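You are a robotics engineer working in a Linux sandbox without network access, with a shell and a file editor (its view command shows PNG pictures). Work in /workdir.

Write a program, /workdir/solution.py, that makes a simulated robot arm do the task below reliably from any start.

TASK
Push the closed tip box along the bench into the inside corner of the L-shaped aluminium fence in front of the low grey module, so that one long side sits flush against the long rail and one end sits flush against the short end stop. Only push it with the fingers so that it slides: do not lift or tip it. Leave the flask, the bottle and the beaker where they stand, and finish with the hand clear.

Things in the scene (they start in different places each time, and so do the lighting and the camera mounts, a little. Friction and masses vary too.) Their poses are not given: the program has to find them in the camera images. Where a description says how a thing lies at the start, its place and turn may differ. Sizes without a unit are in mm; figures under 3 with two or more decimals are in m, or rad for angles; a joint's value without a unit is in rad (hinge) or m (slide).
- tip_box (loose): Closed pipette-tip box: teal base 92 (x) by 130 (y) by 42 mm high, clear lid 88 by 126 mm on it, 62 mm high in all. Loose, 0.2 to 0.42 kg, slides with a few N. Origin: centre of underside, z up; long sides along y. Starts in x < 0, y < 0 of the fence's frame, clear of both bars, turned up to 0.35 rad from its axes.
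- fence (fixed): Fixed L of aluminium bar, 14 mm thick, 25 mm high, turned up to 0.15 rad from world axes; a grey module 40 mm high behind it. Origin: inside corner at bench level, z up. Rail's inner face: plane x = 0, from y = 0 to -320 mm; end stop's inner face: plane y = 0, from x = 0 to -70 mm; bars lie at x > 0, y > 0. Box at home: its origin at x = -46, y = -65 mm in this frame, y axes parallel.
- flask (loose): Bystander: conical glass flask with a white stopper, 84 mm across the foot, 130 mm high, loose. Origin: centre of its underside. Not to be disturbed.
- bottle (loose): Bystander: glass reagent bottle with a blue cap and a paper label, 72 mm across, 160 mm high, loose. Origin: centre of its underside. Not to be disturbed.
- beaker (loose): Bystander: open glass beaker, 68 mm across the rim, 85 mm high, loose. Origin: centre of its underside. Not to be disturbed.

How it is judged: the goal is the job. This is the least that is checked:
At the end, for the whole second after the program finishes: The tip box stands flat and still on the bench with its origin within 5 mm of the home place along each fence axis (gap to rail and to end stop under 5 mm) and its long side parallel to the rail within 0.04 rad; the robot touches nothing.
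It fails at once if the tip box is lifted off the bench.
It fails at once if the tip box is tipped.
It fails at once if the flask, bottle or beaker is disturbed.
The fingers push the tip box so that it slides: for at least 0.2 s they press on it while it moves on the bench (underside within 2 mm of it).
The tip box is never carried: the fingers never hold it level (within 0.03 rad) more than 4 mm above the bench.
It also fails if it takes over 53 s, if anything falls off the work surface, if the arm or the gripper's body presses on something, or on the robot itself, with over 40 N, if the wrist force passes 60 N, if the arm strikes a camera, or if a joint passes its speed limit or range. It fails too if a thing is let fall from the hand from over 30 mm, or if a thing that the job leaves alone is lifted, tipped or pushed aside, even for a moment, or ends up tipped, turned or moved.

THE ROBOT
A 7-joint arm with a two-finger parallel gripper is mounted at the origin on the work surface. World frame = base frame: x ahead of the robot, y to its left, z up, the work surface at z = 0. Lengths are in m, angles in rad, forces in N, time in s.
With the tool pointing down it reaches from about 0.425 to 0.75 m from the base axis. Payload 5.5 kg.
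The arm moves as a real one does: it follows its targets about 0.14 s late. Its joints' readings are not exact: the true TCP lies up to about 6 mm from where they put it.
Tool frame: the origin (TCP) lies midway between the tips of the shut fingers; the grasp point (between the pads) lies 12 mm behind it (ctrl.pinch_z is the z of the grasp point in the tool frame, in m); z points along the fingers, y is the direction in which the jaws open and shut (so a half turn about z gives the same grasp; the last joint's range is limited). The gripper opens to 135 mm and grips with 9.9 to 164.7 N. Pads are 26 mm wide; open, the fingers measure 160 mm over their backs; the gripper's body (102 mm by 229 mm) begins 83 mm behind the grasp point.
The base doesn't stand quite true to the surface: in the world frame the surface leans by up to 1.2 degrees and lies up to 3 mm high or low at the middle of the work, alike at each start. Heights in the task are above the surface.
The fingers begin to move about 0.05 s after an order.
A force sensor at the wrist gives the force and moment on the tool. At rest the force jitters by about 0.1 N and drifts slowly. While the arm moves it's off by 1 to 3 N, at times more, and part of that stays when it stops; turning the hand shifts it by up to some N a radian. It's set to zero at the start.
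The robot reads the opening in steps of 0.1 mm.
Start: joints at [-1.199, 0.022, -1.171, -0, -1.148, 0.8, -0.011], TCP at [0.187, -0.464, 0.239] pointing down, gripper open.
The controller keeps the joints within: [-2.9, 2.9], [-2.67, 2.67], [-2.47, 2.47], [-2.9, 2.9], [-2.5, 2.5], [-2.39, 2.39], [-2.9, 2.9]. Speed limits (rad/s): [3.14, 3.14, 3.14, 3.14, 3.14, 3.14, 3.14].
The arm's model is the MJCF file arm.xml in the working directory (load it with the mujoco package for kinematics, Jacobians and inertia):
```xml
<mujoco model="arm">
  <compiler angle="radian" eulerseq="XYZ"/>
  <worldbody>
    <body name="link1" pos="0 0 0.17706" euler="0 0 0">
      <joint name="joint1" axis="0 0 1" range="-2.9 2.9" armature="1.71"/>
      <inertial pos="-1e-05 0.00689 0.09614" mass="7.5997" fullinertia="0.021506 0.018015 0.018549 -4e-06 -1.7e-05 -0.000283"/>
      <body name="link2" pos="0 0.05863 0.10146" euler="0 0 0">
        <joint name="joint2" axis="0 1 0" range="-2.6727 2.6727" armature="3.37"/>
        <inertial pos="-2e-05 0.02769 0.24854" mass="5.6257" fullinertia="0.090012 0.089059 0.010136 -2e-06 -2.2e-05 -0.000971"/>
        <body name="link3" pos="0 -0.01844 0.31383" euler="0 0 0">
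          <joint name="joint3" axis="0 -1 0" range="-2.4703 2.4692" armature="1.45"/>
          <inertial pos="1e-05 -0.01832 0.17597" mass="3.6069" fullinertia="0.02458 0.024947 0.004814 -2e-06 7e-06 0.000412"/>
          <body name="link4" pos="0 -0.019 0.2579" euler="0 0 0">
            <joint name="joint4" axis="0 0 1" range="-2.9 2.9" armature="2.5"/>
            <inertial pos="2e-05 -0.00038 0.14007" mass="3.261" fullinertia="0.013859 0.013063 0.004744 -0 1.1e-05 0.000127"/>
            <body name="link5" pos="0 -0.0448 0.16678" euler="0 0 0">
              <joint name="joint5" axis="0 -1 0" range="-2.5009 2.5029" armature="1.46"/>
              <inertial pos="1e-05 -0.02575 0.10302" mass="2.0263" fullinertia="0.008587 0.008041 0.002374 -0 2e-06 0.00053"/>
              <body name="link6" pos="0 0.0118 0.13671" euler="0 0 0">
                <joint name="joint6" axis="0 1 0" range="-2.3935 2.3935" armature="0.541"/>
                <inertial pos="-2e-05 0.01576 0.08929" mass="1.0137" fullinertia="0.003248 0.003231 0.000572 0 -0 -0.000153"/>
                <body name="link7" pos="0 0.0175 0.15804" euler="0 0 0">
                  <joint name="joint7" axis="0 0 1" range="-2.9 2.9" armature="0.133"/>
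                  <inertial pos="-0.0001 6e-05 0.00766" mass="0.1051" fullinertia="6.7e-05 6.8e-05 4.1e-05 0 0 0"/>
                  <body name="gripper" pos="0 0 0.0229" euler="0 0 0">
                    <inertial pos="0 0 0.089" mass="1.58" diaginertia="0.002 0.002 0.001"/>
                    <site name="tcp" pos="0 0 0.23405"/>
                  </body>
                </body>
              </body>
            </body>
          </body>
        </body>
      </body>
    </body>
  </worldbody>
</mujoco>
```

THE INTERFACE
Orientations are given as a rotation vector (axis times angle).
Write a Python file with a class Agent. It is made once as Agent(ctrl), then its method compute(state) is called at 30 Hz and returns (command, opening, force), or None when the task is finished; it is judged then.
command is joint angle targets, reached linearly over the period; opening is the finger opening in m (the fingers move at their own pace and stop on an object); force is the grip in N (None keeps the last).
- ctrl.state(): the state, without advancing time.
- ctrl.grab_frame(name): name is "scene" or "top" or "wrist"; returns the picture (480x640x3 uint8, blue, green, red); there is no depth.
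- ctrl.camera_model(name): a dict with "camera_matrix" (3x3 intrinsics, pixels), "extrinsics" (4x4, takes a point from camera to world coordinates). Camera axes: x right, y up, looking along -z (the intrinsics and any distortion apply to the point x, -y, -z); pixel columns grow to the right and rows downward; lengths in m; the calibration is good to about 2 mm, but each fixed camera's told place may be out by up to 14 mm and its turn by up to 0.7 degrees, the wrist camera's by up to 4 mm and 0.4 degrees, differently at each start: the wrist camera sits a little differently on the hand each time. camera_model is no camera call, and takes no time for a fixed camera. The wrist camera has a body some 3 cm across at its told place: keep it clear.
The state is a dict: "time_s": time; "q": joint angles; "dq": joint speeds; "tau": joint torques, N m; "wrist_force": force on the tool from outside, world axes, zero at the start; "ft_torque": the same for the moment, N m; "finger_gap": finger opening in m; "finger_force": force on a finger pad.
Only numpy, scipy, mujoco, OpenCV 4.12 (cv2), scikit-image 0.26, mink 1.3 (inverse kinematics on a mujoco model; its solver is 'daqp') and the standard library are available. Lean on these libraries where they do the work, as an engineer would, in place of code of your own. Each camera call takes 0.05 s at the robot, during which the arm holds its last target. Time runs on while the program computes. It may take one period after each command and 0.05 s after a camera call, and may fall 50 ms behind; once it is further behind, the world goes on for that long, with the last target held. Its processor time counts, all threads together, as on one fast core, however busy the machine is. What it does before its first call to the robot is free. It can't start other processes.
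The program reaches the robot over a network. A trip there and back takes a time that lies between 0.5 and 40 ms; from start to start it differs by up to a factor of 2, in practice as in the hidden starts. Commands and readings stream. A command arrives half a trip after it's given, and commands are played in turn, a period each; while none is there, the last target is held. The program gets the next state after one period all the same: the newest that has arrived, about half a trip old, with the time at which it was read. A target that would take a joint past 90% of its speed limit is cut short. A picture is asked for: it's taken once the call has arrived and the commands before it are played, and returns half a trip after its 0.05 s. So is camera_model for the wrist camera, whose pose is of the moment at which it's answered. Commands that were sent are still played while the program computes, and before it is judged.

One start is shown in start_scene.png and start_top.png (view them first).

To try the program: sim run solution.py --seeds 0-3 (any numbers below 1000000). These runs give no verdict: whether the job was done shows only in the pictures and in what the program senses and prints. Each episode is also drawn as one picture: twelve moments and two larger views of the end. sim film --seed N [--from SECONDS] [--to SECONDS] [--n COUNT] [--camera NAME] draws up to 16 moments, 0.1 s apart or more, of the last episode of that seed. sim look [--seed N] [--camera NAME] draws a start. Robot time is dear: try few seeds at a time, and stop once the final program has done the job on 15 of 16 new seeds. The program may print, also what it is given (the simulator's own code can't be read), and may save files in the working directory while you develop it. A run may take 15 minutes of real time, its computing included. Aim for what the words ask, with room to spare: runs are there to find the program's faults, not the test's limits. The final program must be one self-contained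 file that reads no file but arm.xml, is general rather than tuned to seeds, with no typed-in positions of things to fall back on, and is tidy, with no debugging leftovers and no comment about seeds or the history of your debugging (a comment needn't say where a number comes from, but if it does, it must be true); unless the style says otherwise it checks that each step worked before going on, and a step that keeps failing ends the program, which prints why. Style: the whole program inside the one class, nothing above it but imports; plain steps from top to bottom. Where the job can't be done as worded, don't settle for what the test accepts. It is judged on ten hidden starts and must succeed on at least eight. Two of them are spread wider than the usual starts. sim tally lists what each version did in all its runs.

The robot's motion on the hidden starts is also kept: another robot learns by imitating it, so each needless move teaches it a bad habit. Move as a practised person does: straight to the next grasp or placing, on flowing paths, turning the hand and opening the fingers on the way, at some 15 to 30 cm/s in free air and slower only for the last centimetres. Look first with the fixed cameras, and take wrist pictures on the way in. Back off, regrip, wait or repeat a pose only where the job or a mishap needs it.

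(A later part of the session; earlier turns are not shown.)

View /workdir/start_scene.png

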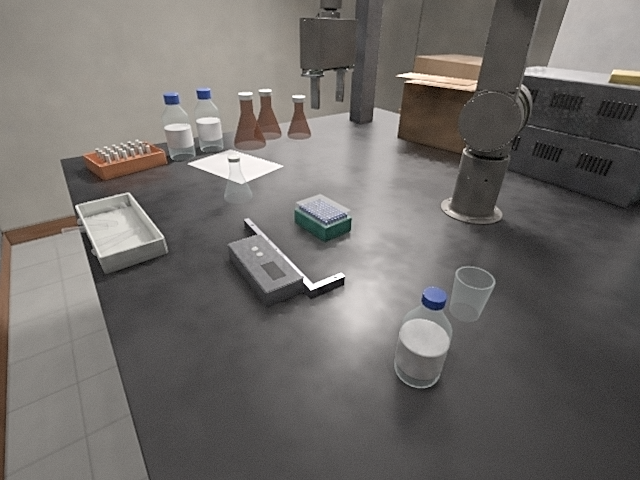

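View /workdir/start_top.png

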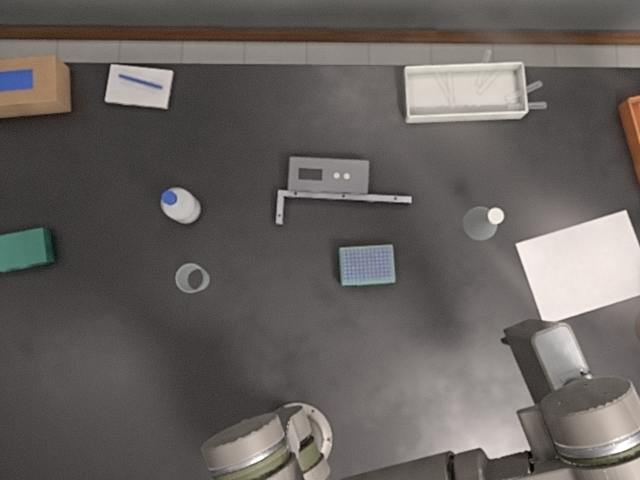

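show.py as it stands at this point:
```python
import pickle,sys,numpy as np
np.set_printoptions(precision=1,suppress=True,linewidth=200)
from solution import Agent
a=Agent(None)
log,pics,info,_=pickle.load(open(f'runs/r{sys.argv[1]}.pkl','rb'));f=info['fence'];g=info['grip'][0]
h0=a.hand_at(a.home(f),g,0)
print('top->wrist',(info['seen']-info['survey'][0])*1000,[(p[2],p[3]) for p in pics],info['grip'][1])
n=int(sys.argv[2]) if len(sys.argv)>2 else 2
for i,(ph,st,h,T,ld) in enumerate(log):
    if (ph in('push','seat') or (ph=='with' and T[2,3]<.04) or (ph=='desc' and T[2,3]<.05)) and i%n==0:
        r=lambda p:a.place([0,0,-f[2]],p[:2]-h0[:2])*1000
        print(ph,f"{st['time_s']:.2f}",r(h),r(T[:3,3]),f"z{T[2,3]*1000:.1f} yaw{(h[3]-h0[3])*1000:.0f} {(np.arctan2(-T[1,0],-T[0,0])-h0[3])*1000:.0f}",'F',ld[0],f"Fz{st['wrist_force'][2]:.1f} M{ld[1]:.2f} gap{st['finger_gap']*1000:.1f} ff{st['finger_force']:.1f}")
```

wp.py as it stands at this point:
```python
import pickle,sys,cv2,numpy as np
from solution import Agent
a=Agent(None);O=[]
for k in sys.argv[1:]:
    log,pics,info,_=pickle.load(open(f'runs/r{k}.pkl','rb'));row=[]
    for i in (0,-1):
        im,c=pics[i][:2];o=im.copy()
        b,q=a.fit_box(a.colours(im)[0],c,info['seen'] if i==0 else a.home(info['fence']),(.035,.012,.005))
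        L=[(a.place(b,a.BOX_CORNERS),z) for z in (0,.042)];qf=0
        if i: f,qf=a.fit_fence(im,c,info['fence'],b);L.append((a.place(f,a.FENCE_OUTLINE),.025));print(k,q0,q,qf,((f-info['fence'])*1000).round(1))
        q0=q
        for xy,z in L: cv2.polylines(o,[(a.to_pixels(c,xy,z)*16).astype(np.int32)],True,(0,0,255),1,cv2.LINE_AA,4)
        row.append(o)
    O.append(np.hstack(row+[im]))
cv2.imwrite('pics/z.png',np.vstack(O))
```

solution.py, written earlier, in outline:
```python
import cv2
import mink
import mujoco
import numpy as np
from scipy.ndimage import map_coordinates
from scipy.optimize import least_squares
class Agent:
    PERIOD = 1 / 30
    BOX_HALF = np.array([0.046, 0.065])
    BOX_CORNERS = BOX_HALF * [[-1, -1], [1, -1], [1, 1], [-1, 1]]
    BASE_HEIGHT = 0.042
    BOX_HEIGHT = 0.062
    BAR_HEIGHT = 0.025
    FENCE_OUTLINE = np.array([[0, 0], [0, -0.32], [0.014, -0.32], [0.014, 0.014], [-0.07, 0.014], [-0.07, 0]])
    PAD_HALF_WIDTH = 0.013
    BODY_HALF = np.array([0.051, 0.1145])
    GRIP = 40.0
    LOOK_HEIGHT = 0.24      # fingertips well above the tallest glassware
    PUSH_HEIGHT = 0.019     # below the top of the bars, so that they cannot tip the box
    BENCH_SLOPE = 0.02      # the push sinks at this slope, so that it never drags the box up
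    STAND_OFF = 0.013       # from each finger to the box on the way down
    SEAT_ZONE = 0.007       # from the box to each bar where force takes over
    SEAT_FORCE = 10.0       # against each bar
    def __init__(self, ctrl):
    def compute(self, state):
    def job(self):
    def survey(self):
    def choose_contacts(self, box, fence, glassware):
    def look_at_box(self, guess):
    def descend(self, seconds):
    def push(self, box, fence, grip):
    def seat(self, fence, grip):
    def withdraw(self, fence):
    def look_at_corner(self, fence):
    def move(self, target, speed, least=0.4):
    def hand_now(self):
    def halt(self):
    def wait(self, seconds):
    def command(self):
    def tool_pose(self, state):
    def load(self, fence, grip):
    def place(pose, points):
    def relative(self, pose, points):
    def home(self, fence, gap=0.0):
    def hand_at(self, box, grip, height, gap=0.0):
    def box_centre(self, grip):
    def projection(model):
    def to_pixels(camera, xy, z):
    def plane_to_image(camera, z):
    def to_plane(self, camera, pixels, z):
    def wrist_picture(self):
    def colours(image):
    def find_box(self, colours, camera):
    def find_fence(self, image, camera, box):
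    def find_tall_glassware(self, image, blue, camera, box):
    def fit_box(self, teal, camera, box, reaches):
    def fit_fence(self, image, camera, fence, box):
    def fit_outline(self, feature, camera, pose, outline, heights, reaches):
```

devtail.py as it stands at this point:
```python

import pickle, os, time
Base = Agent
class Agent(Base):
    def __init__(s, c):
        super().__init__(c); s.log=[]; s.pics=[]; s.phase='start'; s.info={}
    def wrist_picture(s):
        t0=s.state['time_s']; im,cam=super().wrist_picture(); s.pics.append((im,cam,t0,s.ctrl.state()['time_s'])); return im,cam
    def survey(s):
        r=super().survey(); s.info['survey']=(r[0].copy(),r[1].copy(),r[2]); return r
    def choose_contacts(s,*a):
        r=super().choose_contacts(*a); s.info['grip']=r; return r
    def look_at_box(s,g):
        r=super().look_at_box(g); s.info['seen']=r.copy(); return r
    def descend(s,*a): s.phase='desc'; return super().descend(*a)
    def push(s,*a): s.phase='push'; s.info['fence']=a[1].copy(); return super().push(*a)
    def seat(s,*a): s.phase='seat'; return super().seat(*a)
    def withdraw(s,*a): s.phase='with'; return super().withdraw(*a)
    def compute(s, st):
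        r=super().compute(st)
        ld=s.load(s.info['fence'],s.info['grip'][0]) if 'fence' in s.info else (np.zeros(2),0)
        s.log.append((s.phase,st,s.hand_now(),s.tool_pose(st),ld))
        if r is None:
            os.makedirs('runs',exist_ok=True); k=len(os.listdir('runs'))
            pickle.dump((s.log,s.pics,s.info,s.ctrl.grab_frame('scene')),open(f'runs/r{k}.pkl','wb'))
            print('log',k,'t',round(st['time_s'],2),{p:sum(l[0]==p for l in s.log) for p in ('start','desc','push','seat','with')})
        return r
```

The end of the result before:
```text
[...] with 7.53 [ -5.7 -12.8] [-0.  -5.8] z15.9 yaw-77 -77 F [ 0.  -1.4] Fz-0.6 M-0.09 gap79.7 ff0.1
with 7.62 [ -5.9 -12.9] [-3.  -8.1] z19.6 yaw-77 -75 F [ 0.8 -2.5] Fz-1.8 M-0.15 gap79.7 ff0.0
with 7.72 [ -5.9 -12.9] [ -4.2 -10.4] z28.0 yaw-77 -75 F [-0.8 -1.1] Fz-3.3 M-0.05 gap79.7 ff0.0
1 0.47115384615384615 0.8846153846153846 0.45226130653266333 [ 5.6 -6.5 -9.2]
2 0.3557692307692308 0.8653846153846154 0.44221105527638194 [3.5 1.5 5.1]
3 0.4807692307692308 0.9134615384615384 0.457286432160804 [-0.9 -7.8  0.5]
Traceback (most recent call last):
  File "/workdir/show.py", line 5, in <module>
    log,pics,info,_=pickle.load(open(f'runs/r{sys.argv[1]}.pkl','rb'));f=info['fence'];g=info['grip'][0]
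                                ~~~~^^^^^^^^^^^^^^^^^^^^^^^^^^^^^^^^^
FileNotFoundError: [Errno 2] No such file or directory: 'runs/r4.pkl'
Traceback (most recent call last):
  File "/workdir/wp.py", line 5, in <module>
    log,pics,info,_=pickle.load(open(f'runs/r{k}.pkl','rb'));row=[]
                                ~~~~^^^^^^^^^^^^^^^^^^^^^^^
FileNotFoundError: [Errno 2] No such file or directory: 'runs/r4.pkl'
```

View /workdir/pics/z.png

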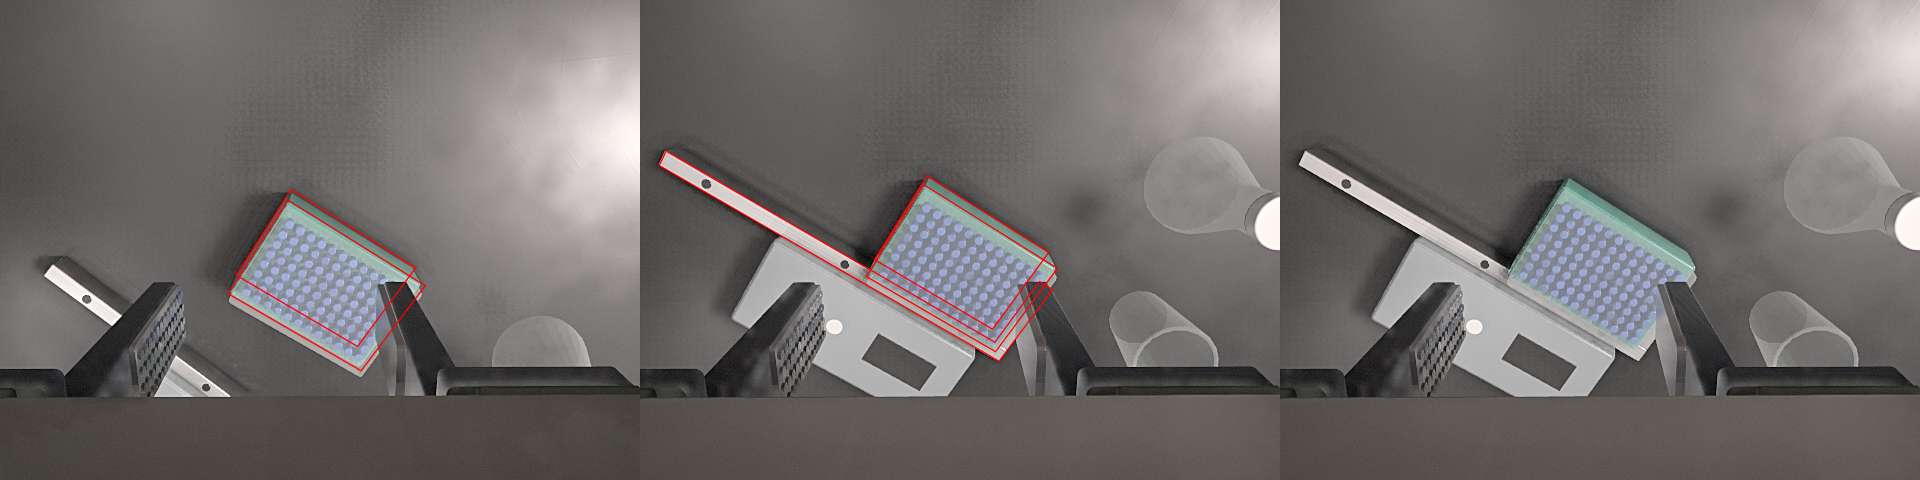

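```bash
cd /workdir; python show.py 3 3; python wp.py 1 2 3; sed -i "s/k=len(os.listdir('runs'))/k=int(abs(s.info['survey'][0][:2].sum())*1e6)%10000 if 'survey' in s.info else 'x'/" devtail.py
```

View /workdir/pics/z.png

View /workdir/pics/film_17_2.png

```text
top->wrist [-11.    2.   13.6] [(2.5167, 2.6), (8.7, 8.7833), (16.95, 17.0333)] 0.07963039620647382
push 3.40 [-125.   -88.6] [-126.6  -89.3] z45.9 yaw-297 -297 F [ 1.4 -1.1] Fz-0.0 M-0.08 gap79.7 ff0.0
push 3.50 [-122.  -87.] [-126.3  -89.1] z31.8 yaw-297 -296 F [ 1.8 -1.4] Fz-0.4 M-0.10 gap79.7 ff0.0
push 3.60 [-118.1  -85. ] [-124.9  -88.4] z23.3 yaw-297 -295 F [ 1.7 -0.9] Fz-0.5 M-0.09 gap79.7 ff0.0
push 3.70 [-114.2  -82.9] [-123.6  -87.1] z18.7 yaw-297 -293 F [ 1.1 -0. ] Fz1.1 M-0.04 gap79.7 ff0.4
push 3.80 [-109.9  -80.4] [-121.2  -85.4] z16.0 yaw-293 -295 F [ 2.8 -0.9] Fz1.6 M-0.19 gap79.7 ff0.5
push 3.90 [-104.8  -77.1] [-114.4  -82.8] z16.6 yaw-281 -294 F [ 2.4 -1.2] Fz0.1 M-0.16 gap79.7 ff0.3
push 4.00 [-99. -73.] [-108.7  -80. ] z17.6 yaw-264 -290 F [ 1.2 -1.5] Fz-0.6 M-0.11 gap79.7 ff0.3
push 4.10 [-91.4 -67.8] [-104.2  -76.8] z18.1 yaw-242 -283 F [ 1.8 -0. ] Fz-0.7 M-0.10 gap79.7 ff0.3
push 4.20 [-82.6 -61.7] [-98.3 -72.7] z18.3 yaw-216 -265 F [ 2.4 -0.8] Fz-0.1 M-0.14 gap79.7 ff0.3
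push 4.30 [-72.8 -54.9] [-90.9 -67.6] z18.4 yaw-188 -242 F [ 2.2 -1.1] Fz-0.1 M-0.09 gap79.7 ff0.5
push 4.40 [-62.5 -47.8] [-82.2 -61.6] z18.3 yaw-157 -217 F [3.6 0. ] Fz0.2 M-0.13 gap79.7 ff0.5
push 4.50 [-52.  -40.6] [-72.5 -54.9] z18.2 yaw-127 -188 F [ 4.3 -1.4] Fz3.2 M-0.21 gap79.7 ff0.6
push 4.60 [-41.8 -33.5] [-62.3 -47.8] z18.1 yaw-97 -158 F [ 2.  -0.2] Fz2.5 M-0.11 gap79.7 ff0.8
push 4.70 [-32.1 -26.8] [-51.9 -40.7] z17.8 yaw-69 -128 F [2.2 0.6] Fz3.3 M-0.08 gap79.7 ff0.8
push 4.80 [-23.5 -20.8] [-41.7 -33.6] z17.6 yaw-43 -98 F [ 1.7 -1.2] Fz1.2 M-0.12 gap79.7 ff0.8
push 4.90 [-16.2 -15.8] [-32.2 -27. ] z17.3 yaw-22 -71 F [2.1 0.1] Fz1.7 M-0.10 gap79.7 ff0.8
push 5.00 [-10.7 -12. ] [-23.7 -21.1] z17.1 yaw-6 -45 F [2.9 0.3] Fz-0.8 M-0.09 gap79.7 ff0.8
seat 5.10 [-6.9 -9.1] [-16.7 -16.2] z16.8 yaw2 -24 F [1.3 2. ] Fz1.6 M-0.19 gap79.7 ff2.9
seat 5.20 [-7.  -9.7] [-15.5 -15.9] z16.7 yaw-7 -14 F [14.7 25.4] Fz19.4 M-0.85 gap79.8 ff12.4
seat 5.30 [ -8.4 -10.9] [-13.  -16.3] z16.7 yaw-19 -10 F [14.2 28.5] Fz19.5 M-0.59 gap79.8 ff14.0
seat 5.40 [ -9.6 -12. ] [-12.  -16.3] z16.7 yaw-31 -11 F [13.6 28.4] Fz19.7 M-0.49 gap79.8 ff14.2
seat 5.50 [ -9.8 -13.2] [-11.8 -16. ] z16.7 yaw-41 -19 F [ 8.4 16.2] Fz14.8 M-0.29 gap79.8 ff9.2
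seat 5.60 [ -9.5 -12.8] [-11.3 -15.8] z16.7 yaw-50 -28 F [5.5 6.2] Fz9.6 M-0.24 gap79.8 ff6.0
seat 5.70 [ -8.4 -11.2] [-11.  -15.6] z16.8 yaw-54 -36 F [3.  0.2] Fz4.5 M-0.12 gap79.8 ff3.5
seat 5.80 [-7.  -9.5] [-10.3 -15. ] z16.8 yaw-56 -44 F [2.6 0.8] Fz1.4 M-0.10 gap79.7 ff2.7
seat 5.90 [-5.9 -8.3] [ -9.7 -14. ] z16.8 yaw-61 -51 F [4.  7.3] Fz0.9 M-0.18 gap79.7 ff4.3
seat 6.00 [-5.3 -8.1] [ -9.6 -13.3] z16.6 yaw-69 -56 F [ 6.1 12.1] Fz8.1 M-0.28 gap79.7 ff6.4
seat 6.10 [-5.4 -8.4] [ -8.8 -12.8] z16.5 yaw-81 -62 F [ 8.  13.4] Fz10.5 M-0.38 gap79.7 ff7.0
seat 6.20 [-5.5 -8.2] [ -8.1 -12.4] z16.5 yaw-92 -70 F [8.4 9.1] Fz10.1 M-0.37 gap79.7 ff5.7
seat 6.30 [-5.4 -7.1] [ -7.8 -11.9] z16.4 yaw-102 -79 F [7.1 4.8] Fz7.9 M-0.31 gap79.7 ff4.7
seat 6.40 [-5.1 -5.5] [ -7.6 -11.2] z16.5 yaw-111 -89 F [7.  4.4] Fz6.7 M-0.29 gap79.7 ff4.4
seat 6.50 [-4.8 -4.3] [ -7.3 -10.2] z16.5 yaw-120 -100 F [7.2 7.5] Fz8.0 M-0.30 gap79.7 ff5.1
seat 6.60 [-4.7 -3.8] [-6.9 -9.1] z16.4 yaw-132 -110 F [ 8.5 10.2] Fz8.9 M-0.42 gap79.7 ff5.2
seat 6.70 [-5.  -3.2] [-6.6 -8.1] z16.3 yaw-144 -120 F [8.1 8.2] Fz8.0 M-0.43 gap79.7 ff4.8
seat 6.80 [-4.7 -2.9] [-6.3 -7.5] z16.4 yaw-153 -131 F [ 6.7 11.5] Fz8.5 M-0.14 gap79.7 ff6.4
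seat 6.90 [-4.  -4.6] [-6.5 -7.4] z16.3 yaw-142 -140 F [10.3 18. ] Fz11.2 M0.94 gap79.7 ff9.5
seat 7.00 [-3.9 -6.3] [-6.6 -7.3] z16.2 yaw-130 -144 F [11.5 15.4] Fz12.0 M0.88 gap79.7 ff9.6
seat 7.10 [-3.7 -7.7] [-6.5 -7.3] z16.2 yaw-118 -140 F [ 9.4 14.4] Fz10.0 M0.34 gap79.7 ff8.4
with 7.20 [-4.  -8.4] [-6.6 -7.4] z16.1 yaw-119 -131 F [10.4 15.8] Fz8.1 M-0.51 gap79.7 ff8.4
with 7.30 [ -6.1 -10.6] [-6.6 -7.7] z16.1 yaw-119 -122 F [13.6 11.9] Fz7.1 M-0.76 gap79.7 ff6.4
with 7.40 [ -9.  -13.5] [-6.3 -8.1] z16.1 yaw-119 -117 F [8.5 5. ] Fz1.5 M-0.49 gap79.7 ff3.2
with 7.50 [-11.7 -16.2] [-6.8 -8.9] z15.8 yaw-119 -114 F [ 1.6 -1.4] Fz-0.2 M-0.09 gap79.7 ff0.0
with 7.60 [-13.4 -17.9] [ -7.3 -10.4] z15.9 yaw-119 -114 F [ 0.3 -1.4] Fz-0.1 M-0.05 gap79.7 ff0.0
with 7.70 [-13.5 -18. ] [ -9.6 -13.8] z19.5 yaw-119 -116 F [ 2.  -1.2] Fz-1.6 M-0.12 gap79.7 ff0.0
with 7.80 [-13.5 -18. ] [-11.2 -16.2] z27.1 yaw-119 -117 F [ 1.6 -1. ] Fz-1.4 M-0.10 gap79.7 ff0.0
push 10.18 [-11.7 -22.7] [-13.9 -23.7] z37.1 yaw-1 -10 F [ 0.9 -0. ] Fz-1.2 M-0.01 gap79.7 ff0.0
push 10.28 [ -9.3 -20.3] [-13.4 -23.7] z26.7 yaw-0 -5 F [ 0.2 -0.6] Fz-1.0 M-0.02 gap79.7 ff0.0
push 10.38 [ -6.2 -17.2] [-11.9 -23.4] z21.2 yaw-0 -3 F [ 0.1 -1.2] Fz0.6 M-0.03 gap79.7 ff0.0
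push 10.48 [ -3.1 -14. ] [-11.4 -23.2] z16.8 yaw-0 -3 F [ 1.7 -0.3] Fz-1.1 M-0.08 gap79.7 ff0.0
seat 10.58 [  0.9 -10. ] [ -7.3 -20.2] z15.8 yaw-2 -2 F [ 0.1 -0.9] Fz-0.5 M-0.01 gap79.7 ff0.0
seat 10.68 [ 3.4 -7.4] [ -1.4 -15.6] z17.0 yaw-2 -2 F [-0.4 -1.7] Fz-0.3 M-0.03 gap79.7 ff0.0
seat 10.78 [ 4.7 -6.4] [ -0.9 -12.3] z17.3 yaw4 -2 F [6.8 6.1] Fz0.5 M0.30 gap79.7 ff3.3
seat 10.88 [ 5.3 -8.1] [ -1.  -11.3] z17.2 yaw15 -3 F [10.8 22.8] Fz8.1 M0.37 gap79.7 ff11.5
seat 10.98 [  5.2 -10. ] [ -0.9 -11.3] z17.2 yaw25 -2 F [13.4 24.1] Fz10.8 M0.24 gap79.7 ff12.3
seat 11.08 [  3.9 -11.3] [ -1.  -11.4] z17.2 yaw15 6 F [14.6 26.2] Fz12.4 M-0.86 gap79.8 ff13.4
seat 11.18 [  2.2 -12.5] [ -1.2 -11.5] z17.2 yaw3 12 F [16.4 28.1] Fz14.1 M-1.00 gap79.8 ff14.5
seat 11.28 [  0.5 -13.7] [ -1.1 -11.6] z17.2 yaw-9 12 F [16.1 20.2] Fz12.7 M-1.00 gap79.8 ff10.6
seat 11.38 [  0.3 -14.2] [ -1.1 -11.7] z17.3 yaw-18 6 F [ 2.4 10.5] Fz6.3 M-0.10 gap79.7 ff5.5
seat 11.48 [  1.9 -13.6] [ -1.1 -11.7] z17.2 yaw-16 -3 F [2.8 5.7] Fz4.0 M0.25 gap79.7 ff4.2
seat 11.58 [  3.5 -12.9] [ -1.3 -11.7] z17.2 yaw-7 -8 F [4.9 4.8] Fz2.8 M0.29 gap79.7 ff3.7
seat 11.68 [  4.7 -12.1] [ -1.3 -11.7] z17.2 yaw1 -9 F [5.3 4.8] Fz3.0 M0.26 gap79.7 ff3.8
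seat 11.78 [  5.8 -11.3] [ -1.2 -11.7] z17.2 yaw7 -6 F [7.4 5.6] Fz1.7 M0.07 gap79.7 ff4.5
seat 11.88 [  4.6 -10.8] [ -0.9 -11.6] z17.1 yaw-1 0 F [15.8  9.6] Fz9.5 M-0.46 gap79.7 ff7.5
seat 11.98 [  3.  -10.4] [ -0.9 -11.7] z17.1 yaw-13 2 F [15.7  9.8] Fz9.3 M-0.51 gap79.7 ff7.8
seat 12.08 [  1.4 -10. ] [ -0.9 -11.6] z17.1 yaw-23 -1 F [16.3  9.2] Fz9.9 M-0.20 gap79.7 ff8.5
seat 12.18 [  0.2 -10.3] [ -1.  -11.7] z17.0 yaw-14 -9 F [20.6 10.6] Fz11.9 M0.61 gap79.7 ff11.4
seat 12.28 [ -0.9 -10.9] [ -1.3 -11.7] z16.9 yaw-2 -15 F [18.3  9.7] Fz16.0 M0.50 gap79.7 ff9.2
seat 12.38 [ -0.2 -10. ] [ -1.7 -11.7] z17.0 yaw5 -15 F [3.9 1.4] Fz2.8 M0.06 gap79.7 ff1.6
seat 12.48 [ 0.9 -8.4] [ -1.4 -11.7] z17.0 yaw4 -7 F [3.7 2. ] Fz1.4 M-0.18 gap79.7 ff1.7
seat 12.58 [ 1.5 -7.5] [ -1.5 -11.5] z16.9 yaw-6 -3 F [ 5.7 10. ] Fz1.8 M-0.36 gap79.7 ff5.4
seat 12.68 [ 2.  -8.2] [ -1.6 -11.2] z16.9 yaw-15 -2 F [ 5.4 16.9] Fz2.7 M-0.32 gap79.8 ff8.9
seat 12.78 [ 3.3 -9. ] [ -1.5 -11.1] z16.9 yaw-19 -9 F [ 2.1 13.1] Fz1.4 M-0.02 gap79.8 ff7.2
seat 12.88 [ 5.1 -9.7] [ -1.6 -11.1] z16.9 yaw-12 -15 F [ 3.1 12. ] Fz1.4 M0.37 gap79.7 ff7.2
seat 12.98 [  6.  -10.8] [ -1.4 -11. ] z17.0 yaw-0 -16 F [11.9 15.2] Fz0.6 M0.39 gap79.7 ff10.4
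seat 13.08 [  5.  -12.3] [ -1.3 -11.1] z16.9 yaw4 -12 F [15.9 17. ] Fz6.4 M-0.17 gap79.7 ff11.4
seat 13.18 [  3.2 -13.4] [ -1.3 -11.2] z16.9 yaw-8 -4 F [17.  17.1] Fz6.7 M-1.01 gap79.7 ff9.6
seat 13.28 [  1.5 -13.4] [ -1.2 -11.4] z16.9 yaw-20 -2 F [15.4  9.5] Fz4.1 M-0.95 gap79.7 ff7.1
seat 13.38 [  0.4 -12.5] [ -1.1 -11.5] z16.9 yaw-32 -3 F [12.6  6.7] Fz5.3 M-0.60 gap79.7 ff7.0
seat 13.48 [  1.1 -11.2] [ -1.4 -11.5] z16.9 yaw-31 -13 F [5.9 2.4] Fz-0.2 M0.21 gap79.7 ff4.9
seat 13.58 [ 1.7 -9.7] [ -1.8 -11.6] z16.8 yaw-28 -23 F [8.5 2. ] Fz1.5 M0.10 gap79.7 ff4.1
seat 13.68 [ 1.9 -8.3] [ -1.9 -11.6] z16.8 yaw-25 -26 F [10.1  2.5] Fz2.3 M0.14 gap79.7 ff5.0
seat 13.78 [ 2.6 -7.9] [ -1.9 -11.3] z16.8 yaw-15 -26 F [7.8 8. ] Fz1.2 M0.40 gap79.7 ff4.0
seat 13.88 [ 3.8 -8.3] [ -2.  -10.9] z16.8 yaw-4 -25 F [ 5.1 11. ] Fz0.0 M0.29 gap79.7 ff5.9
seat 13.98 [ 4.9 -8.5] [ -2.  -10.9] z16.8 yaw-3 -20 F [ 4.8 11.1] Fz-0.0 M-0.21 gap79.7 ff6.1
seat 14.08 [ 4.2 -9.1] [ -1.9 -10.9] z16.8 yaw-15 -13 F [15.  16.7] Fz3.5 M-0.93 gap79.7 ff8.8
seat 14.18 [  2.4 -10.2] [ -1.9 -10.9] z16.7 yaw-27 -13 F [16.3 17.5] Fz5.4 M-1.00 gap79.7 ff9.2
seat 14.28 [  0.8 -11. ] [ -1.8 -10.9] z16.7 yaw-39 -17 F [14.6 14.7] Fz4.3 M-0.74 gap79.7 ff8.1
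seat 14.38 [ -0.2 -11.7] [ -1.8 -10.8] z16.7 yaw-43 -24 F [14.6 14.2] Fz3.5 M0.21 gap79.7 ff9.1
seat 14.48 [  0.5 -12.4] [ -2.3 -10.9] z16.7 yaw-31 -33 F [6.  8.9] Fz0.7 M0.50 gap79.7 ff4.3
seat 14.58 [  1.7 -11.9] [ -2.3 -10.9] z16.7 yaw-21 -35 F [5.7 5.8] Fz-0.4 M0.32 gap79.7 ff3.8
seat 14.68 [  3.  -11.2] [ -2.3 -10.8] z16.7 yaw-16 -30 F [3.7 5.3] Fz-0.7 M-0.03 gap79.7 ff3.2
seat 14.78 [  3.7 -10.2] [ -2.4 -10.9] z16.7 yaw-25 -23 F [5.9 7.3] Fz-0.4 M-0.37 gap79.7 ff4.2
seat 14.88 [ 3.9 -9.4] [ -2.4 -10.9] z16.7 yaw-37 -21 F [6.7 8.3] Fz-0.5 M-0.40 gap79.7 ff4.7
seat 14.98 [ 3.7 -8.7] [ -2.2 -10.8] z17.0 yaw-49 -24 F [10.1  7.7] Fz-2.8 M-0.55 gap79.7 ff4.3
seat 15.08 [ 3.  -8.4] [ -2.1 -10.8] z16.8 yaw-47 -33 F [15.5  8.8] Fz1.8 M0.34 gap79.7 ff8.2
seat 15.18 [ 1.9 -8.9] [ -2.4 -10.9] z16.7 yaw-35 -41 F [22.2 10.9] Fz5.1 M0.60 gap79.7 ff10.8
seat 15.28 [ 0.8 -9.4] [ -2.4 -10.9] z16.7 yaw-23 -42 F [19.6 10.3] Fz4.1 M0.52 gap79.7 ff9.6
seat 15.38 [-0.1 -9.6] [ -2.2 -10.8] z16.8 yaw-11 -36 F [14.5  8.1] Fz2.0 M0.31 gap79.7 ff7.0
with 15.48 [ -0.7 -10. ] [ -2.2 -10.8] z16.8 yaw-10 -27 F [11.  8.] Fz0.7 M-0.43 gap79.7 ff4.8
with 15.58 [ -2.8 -12.1] [ -2.4 -10.9] z16.6 yaw-10 -20 F [8.5 9.2] Fz3.5 M-0.54 gap79.7 ff5.2
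with 15.68 [ -5.7 -15. ] [ -2.7 -11. ] z16.8 yaw-10 -16 F [3.7 9.7] Fz-0.6 M-0.24 gap79.7 ff5.5
with 15.78 [ -8.5 -17.8] [ -2.8 -11.1] z17.0 yaw-10 -12 F [1.  9.5] Fz-0.5 M-0.09 gap79.7 ff5.6
with 15.88 [-10.1 -19.4] [ -3.8 -11.9] z17.7 yaw-10 -8 F [-0.3 -1.1] Fz-0.3 M-0.02 gap79.7 ff0.1
with 15.98 [-10.2 -19.5] [ -6.9 -13.7] z21.6 yaw-10 -7 F [ 0.5 -0.4] Fz-1.2 M-0.04 gap79.7 ff0.0
with 16.08 [-10.2 -19.5] [ -8.2 -15.9] z29.6 yaw-10 -8 F [ 0.2 -1.7] Fz-1.7 M-0.08 gap79.7 ff0.0
1 0.47115384615384615 0.8846153846153846 0.45226130653266333 [ 5.6 -6.5 -9.2]
2 0.3557692307692308 0.8653846153846154 0.44221105527638194 [3.5 1.5 5.1]
3 0.4807692307692308 0.9134615384615384 0.457286432160804 [-0.9 -7.8  0.5]
```

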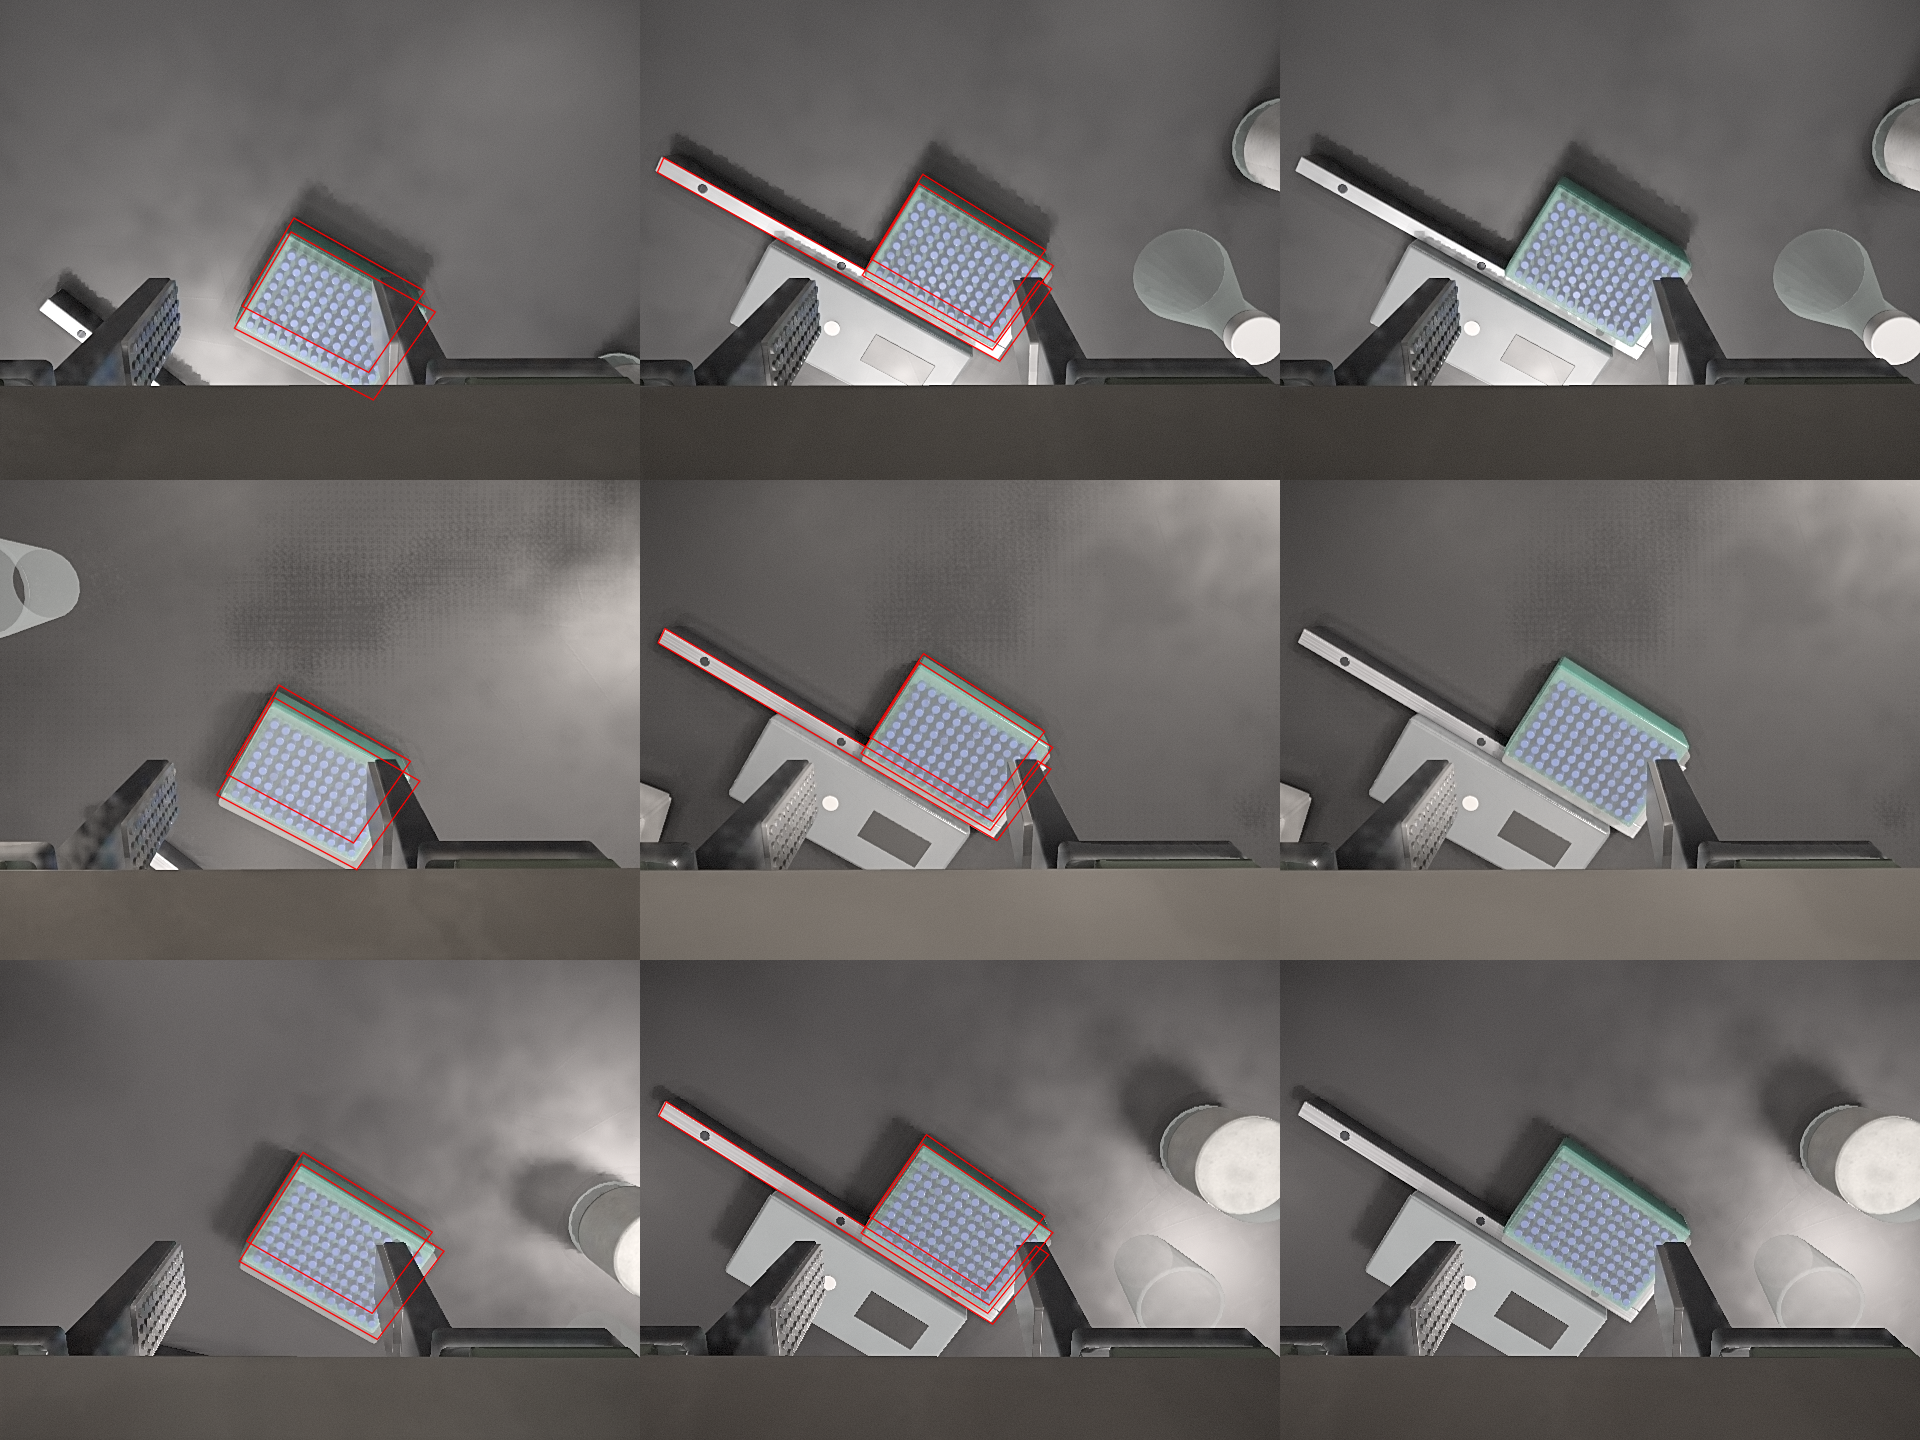

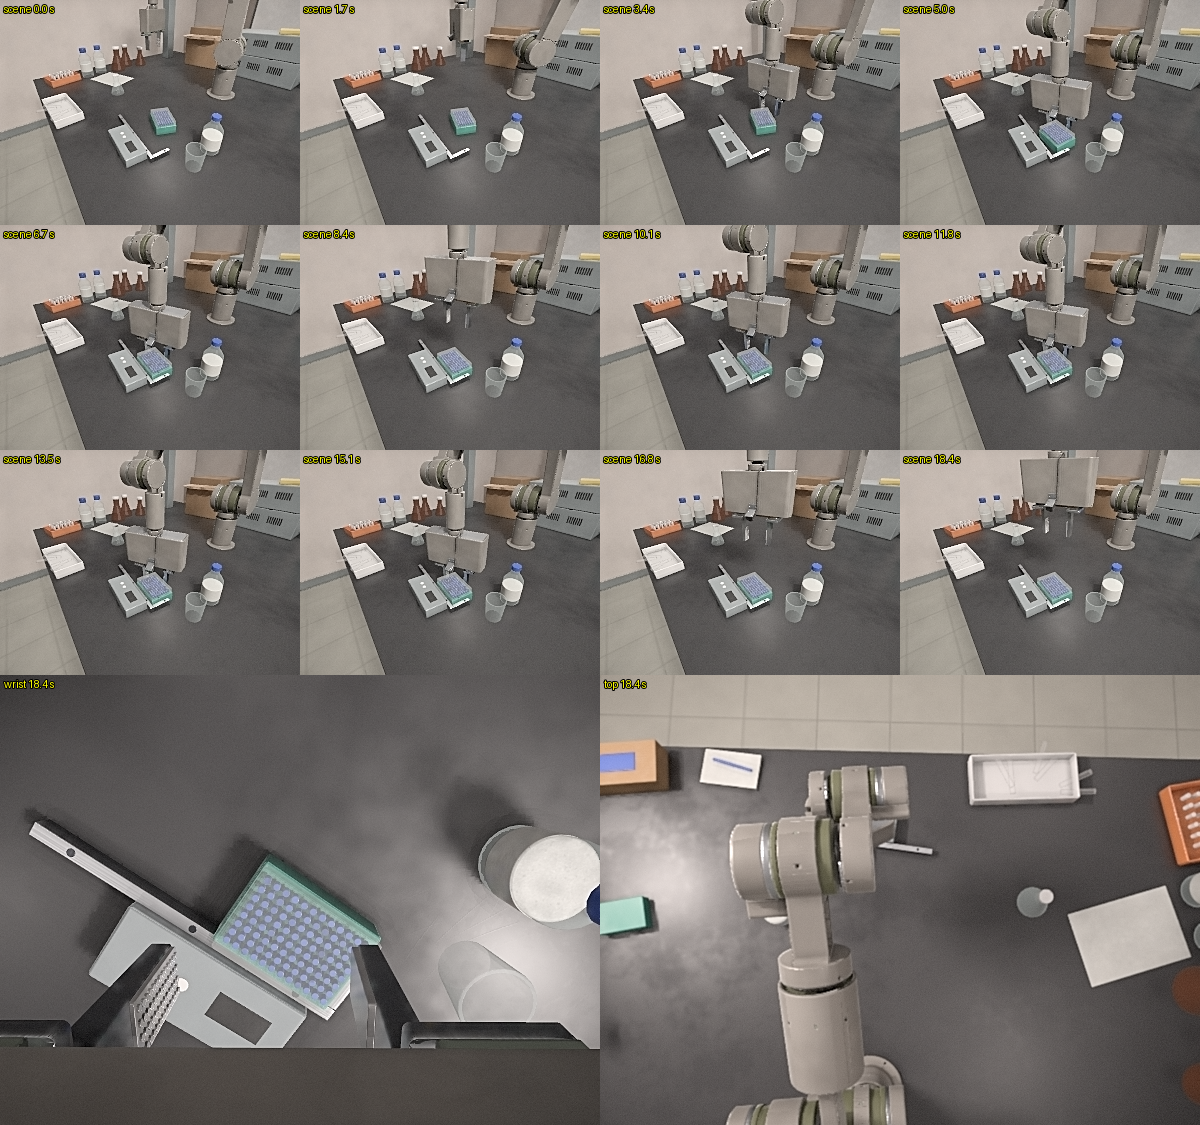

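```bash
cd /workdir; cat > tim.py <<'E'
import pickle,sys,cv2,numpy as np
from solution import Agent
np.set_printoptions(precision=1,suppress=True,linewidth=200)
a=Agent(None);d=pickle.load(open('data/g0.pkl','rb'));wm=d['wrist_m'];mount=np.linalg.inv(a.tool_pose(d['st']))@wm['extrinsics']
from scipy.interpolate import CubicHermiteSpline
for k in sys.argv[1:]:
    log,pics,info,_=pickle.load(open(f'runs/r{k}.pkl','rb'))
    t=np.array([l[1]['time_s'] for l in log]);u=np.r_[True,np.diff(t)>0]
    sp=CubicHermiteSpline(t[u],np.array([l[1]['q'] for l in log])[u],np.array([l[1]['dq'] for l in log])[u])
    im,c,t0,t1=pics[0];teal=a.colours(im)[0]
    print(k,t0,t1,'next',t[t>t0][:3].round(3).tolist(),'gap closed at',next(l[1]['time_s'] for l in log if l[1]['finger_gap']<.082),t[:3].tolist())
    for dt in (0,.025,.05,.075,.1,.125):
        T=a.tool_pose({'q':sp(t1-dt)});cam=a.projection({**wm,'extrinsics':T@mount})
        b,q=a.fit_box(teal,cam,info['seen'],(.02,.012,.005));print('  ',dt,T[:3,3]*1000,(b-info['seen'])*1000,round(q,2))
    im,c=pics[-1][:2];teal=a.colours(im)[0]
    out=[]
    for dz in (-.012,-.008,-.004,0,.004,.008,.012,.016):
        S=np.eye(4);S[2,3]=-dz;out.append(round(a.fit_box(teal,c@S,a.home(info['fence']),(.02,.012,.005))[1],2))
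    print('  static support vs camera raise',out)
    v=[np.linalg.norm(log[i+1][3][:3,3]-log[i][3][:3,3])/max(t[i+1]-t[i],1e-3)*100 for i in range(0,110,2)];print('  ',np.round(v).astype(int).tolist())
E
python tim.py 0 1 2 3
```

```text
0 2.5417 2.6083 next [2.642, 2.675, 2.708] gap closed at 0.5083 [0.0, 0.1083, 0.1417]
   0 [466.2   8.7 225.7] [ 0.2 -0.1 -0.7] 0.77
   0.025 [465.1   7.  228.3] [ 0.4 -1.7 -5.6] 0.86
   0.05 [464.    5.1 230.5] [  0.6  -3.7 -12.6] 0.88
   0.075 [462.9   2.9 232. ] [  0.7  -6.1 -18.7] 0.88
   0.1 [461.6   0.5 233.5] [  0.7  -8.8 -26.7] 0.88
   0.125 [460.3  -2.1 235.2] [  0.8 -11.7 -34.4] 0.89
  static support vs camera raise [np.float64(0.6), np.float64(0.72), np.float64(0.87), np.float64(0.9), np.float64(0.9), np.float64(0.91), np.float64(0.91), np.float64(0.84)]
   [0, 0, 0, 3, 7, 10, 13, 15, 18, 20, 22, 24, 25, 27, 28, 30, 31, 31, 32, 32, 33, 33, 33, 32, 32, 31, 31, 30, 28, 27, 25, 24, 22, 20, 18, 15, 14, 13, 11, 15, 21, 24, 25, 25, 25, 25, 23, 20, 20, 19, 17, 14, 10, 6, 4]
1 2.3167 2.3917 next [2.425, 2.458, 2.492] gap closed at 0.5833 [0.0, 0.1833, 0.2167]
   0 [482.  -67.8 210.8] [-0.1  0.1  1.1] 0.49
   0.025 [479.6 -70.3 215.1] [  0.2  -2.4 -17.8] 0.68
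   0.05 [476.9 -73.1 219.1] [ -0.1  -5.2 -32. ] 0.71
   0.075 [474.1 -76.1 222.6] [ -0.8  -8.5 -45.4] 0.75
   0.1 [471.3 -79.2 225.3] [ -1.6 -12.2 -63.3] 0.75
   0.125 [468.6 -82.7 227.5] [ -2.3 -16.3 -75.9] 0.76
  static support vs camera raise [np.float64(0.51), np.float64(0.76), np.float64(0.86), np.float64(0.88), np.float64(0.89), np.float64(0.89), np.float64(0.88), np.float64(0.81)]
   [0, 0, 0, 3, 7, 10, 13, 16, 18, 21, 23, 25, 27, 28, 29, 31, 31, 32, 33, 33, 33, 33, 32, 31, 31, 30, 28, 27, 25, 24, 22, 20, 20, 16, 14, 20, 23, 24, 25, 25, 25, 23, 22, 20, 17, 14, 10, 6, 4, 5, 5, 5, 7, 8, 6]
2 2.0833 2.1667 next [2.267, 2.3, 2.333] gap closed at 0.5167 [0.0, 0.1167, 0.15]
   0 [ 442.5 -251.5  210.8] [ 0.3  1.9 12. ] 0.37
   0.025 [ 440.6 -252.9  214.8] [0.6 0.2 3.4] 0.49
   0.05 [ 438.6 -254.4  218.8] [ 0.9 -1.8 -3.2] 0.61
   0.075 [ 436.2 -256.1  222.6] [  0.9  -3.7 -15.7] 0.83
   0.1 [ 433.6 -257.9  226. ] [  0.5  -6.1 -28.3] 0.87
   0.125 [ 430.9 -259.8  229. ] [ -0.2  -8.8 -41.7] 0.87
  static support vs camera raise [np.float64(0.43), np.float64(0.54), np.float64(0.77), np.float64(0.87), np.float64(0.89), np.float64(0.88), np.float64(0.88), np.float64(0.87)]
   [0, 0, 0, 2, 5, 8, 10, 12, 14, 16, 18, 19, 20, 21, 22, 23, 23, 24, 24, 24, 24, 23, 23, 22, 21, 20, 19, 17, 16, 17, 16, 7, 15, 20, 23, 25, 25, 25, 24, 23, 21, 19, 16, 12, 8, 4, 3, 4, 5, 5, 5, 5, 6, 7, 8]
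3 2.5167 2.6 next [2.633, 2.667, 2.7] gap closed at 0.65 [0.0, 0.25, 0.2833]
   0 [452.9 -13.2 210.2] [-0.1 -0.   0.8] 0.45
   0.025 [450.9 -15.7 214.6] [-0.3 -3.3 -4.7] 0.7
   0.05 [448.7 -18.5 218.8] [ -1.   -6.9 -13.1] 0.79
   0.075 [446.4 -21.6 222.5] [ -1.8 -10.9 -23.6] 0.86
   0.1 [444.  -24.8 225.5] [ -3.  -14.8 -34.9] 0.87
   0.125 [441.7 -28.3 227.9] [ -4.3 -19.  -43.9] 0.87
  static support vs camera raise [np.float64(0.49), np.float64(0.71), np.float64(0.88), np.float64(0.91), np.float64(0.92), np.float64(0.82), np.float64(0.67), np.float64(0.57)]
   [0, 0, 0, 2, 6, 9, 13, 15, 18, 20, 22, 24, 26, 27, 28, 30, 31, 32, 32, 32, 33, 33, 33, 32, 32, 30, 30, 29, 28, 26, 24, 23, 21, 18, 20, 15, 13, 18, 22, 25, 27, 26, 25, 23, 20, 19, 17, 14, 11, 7, 5, 5, 5, 7, 8]
```

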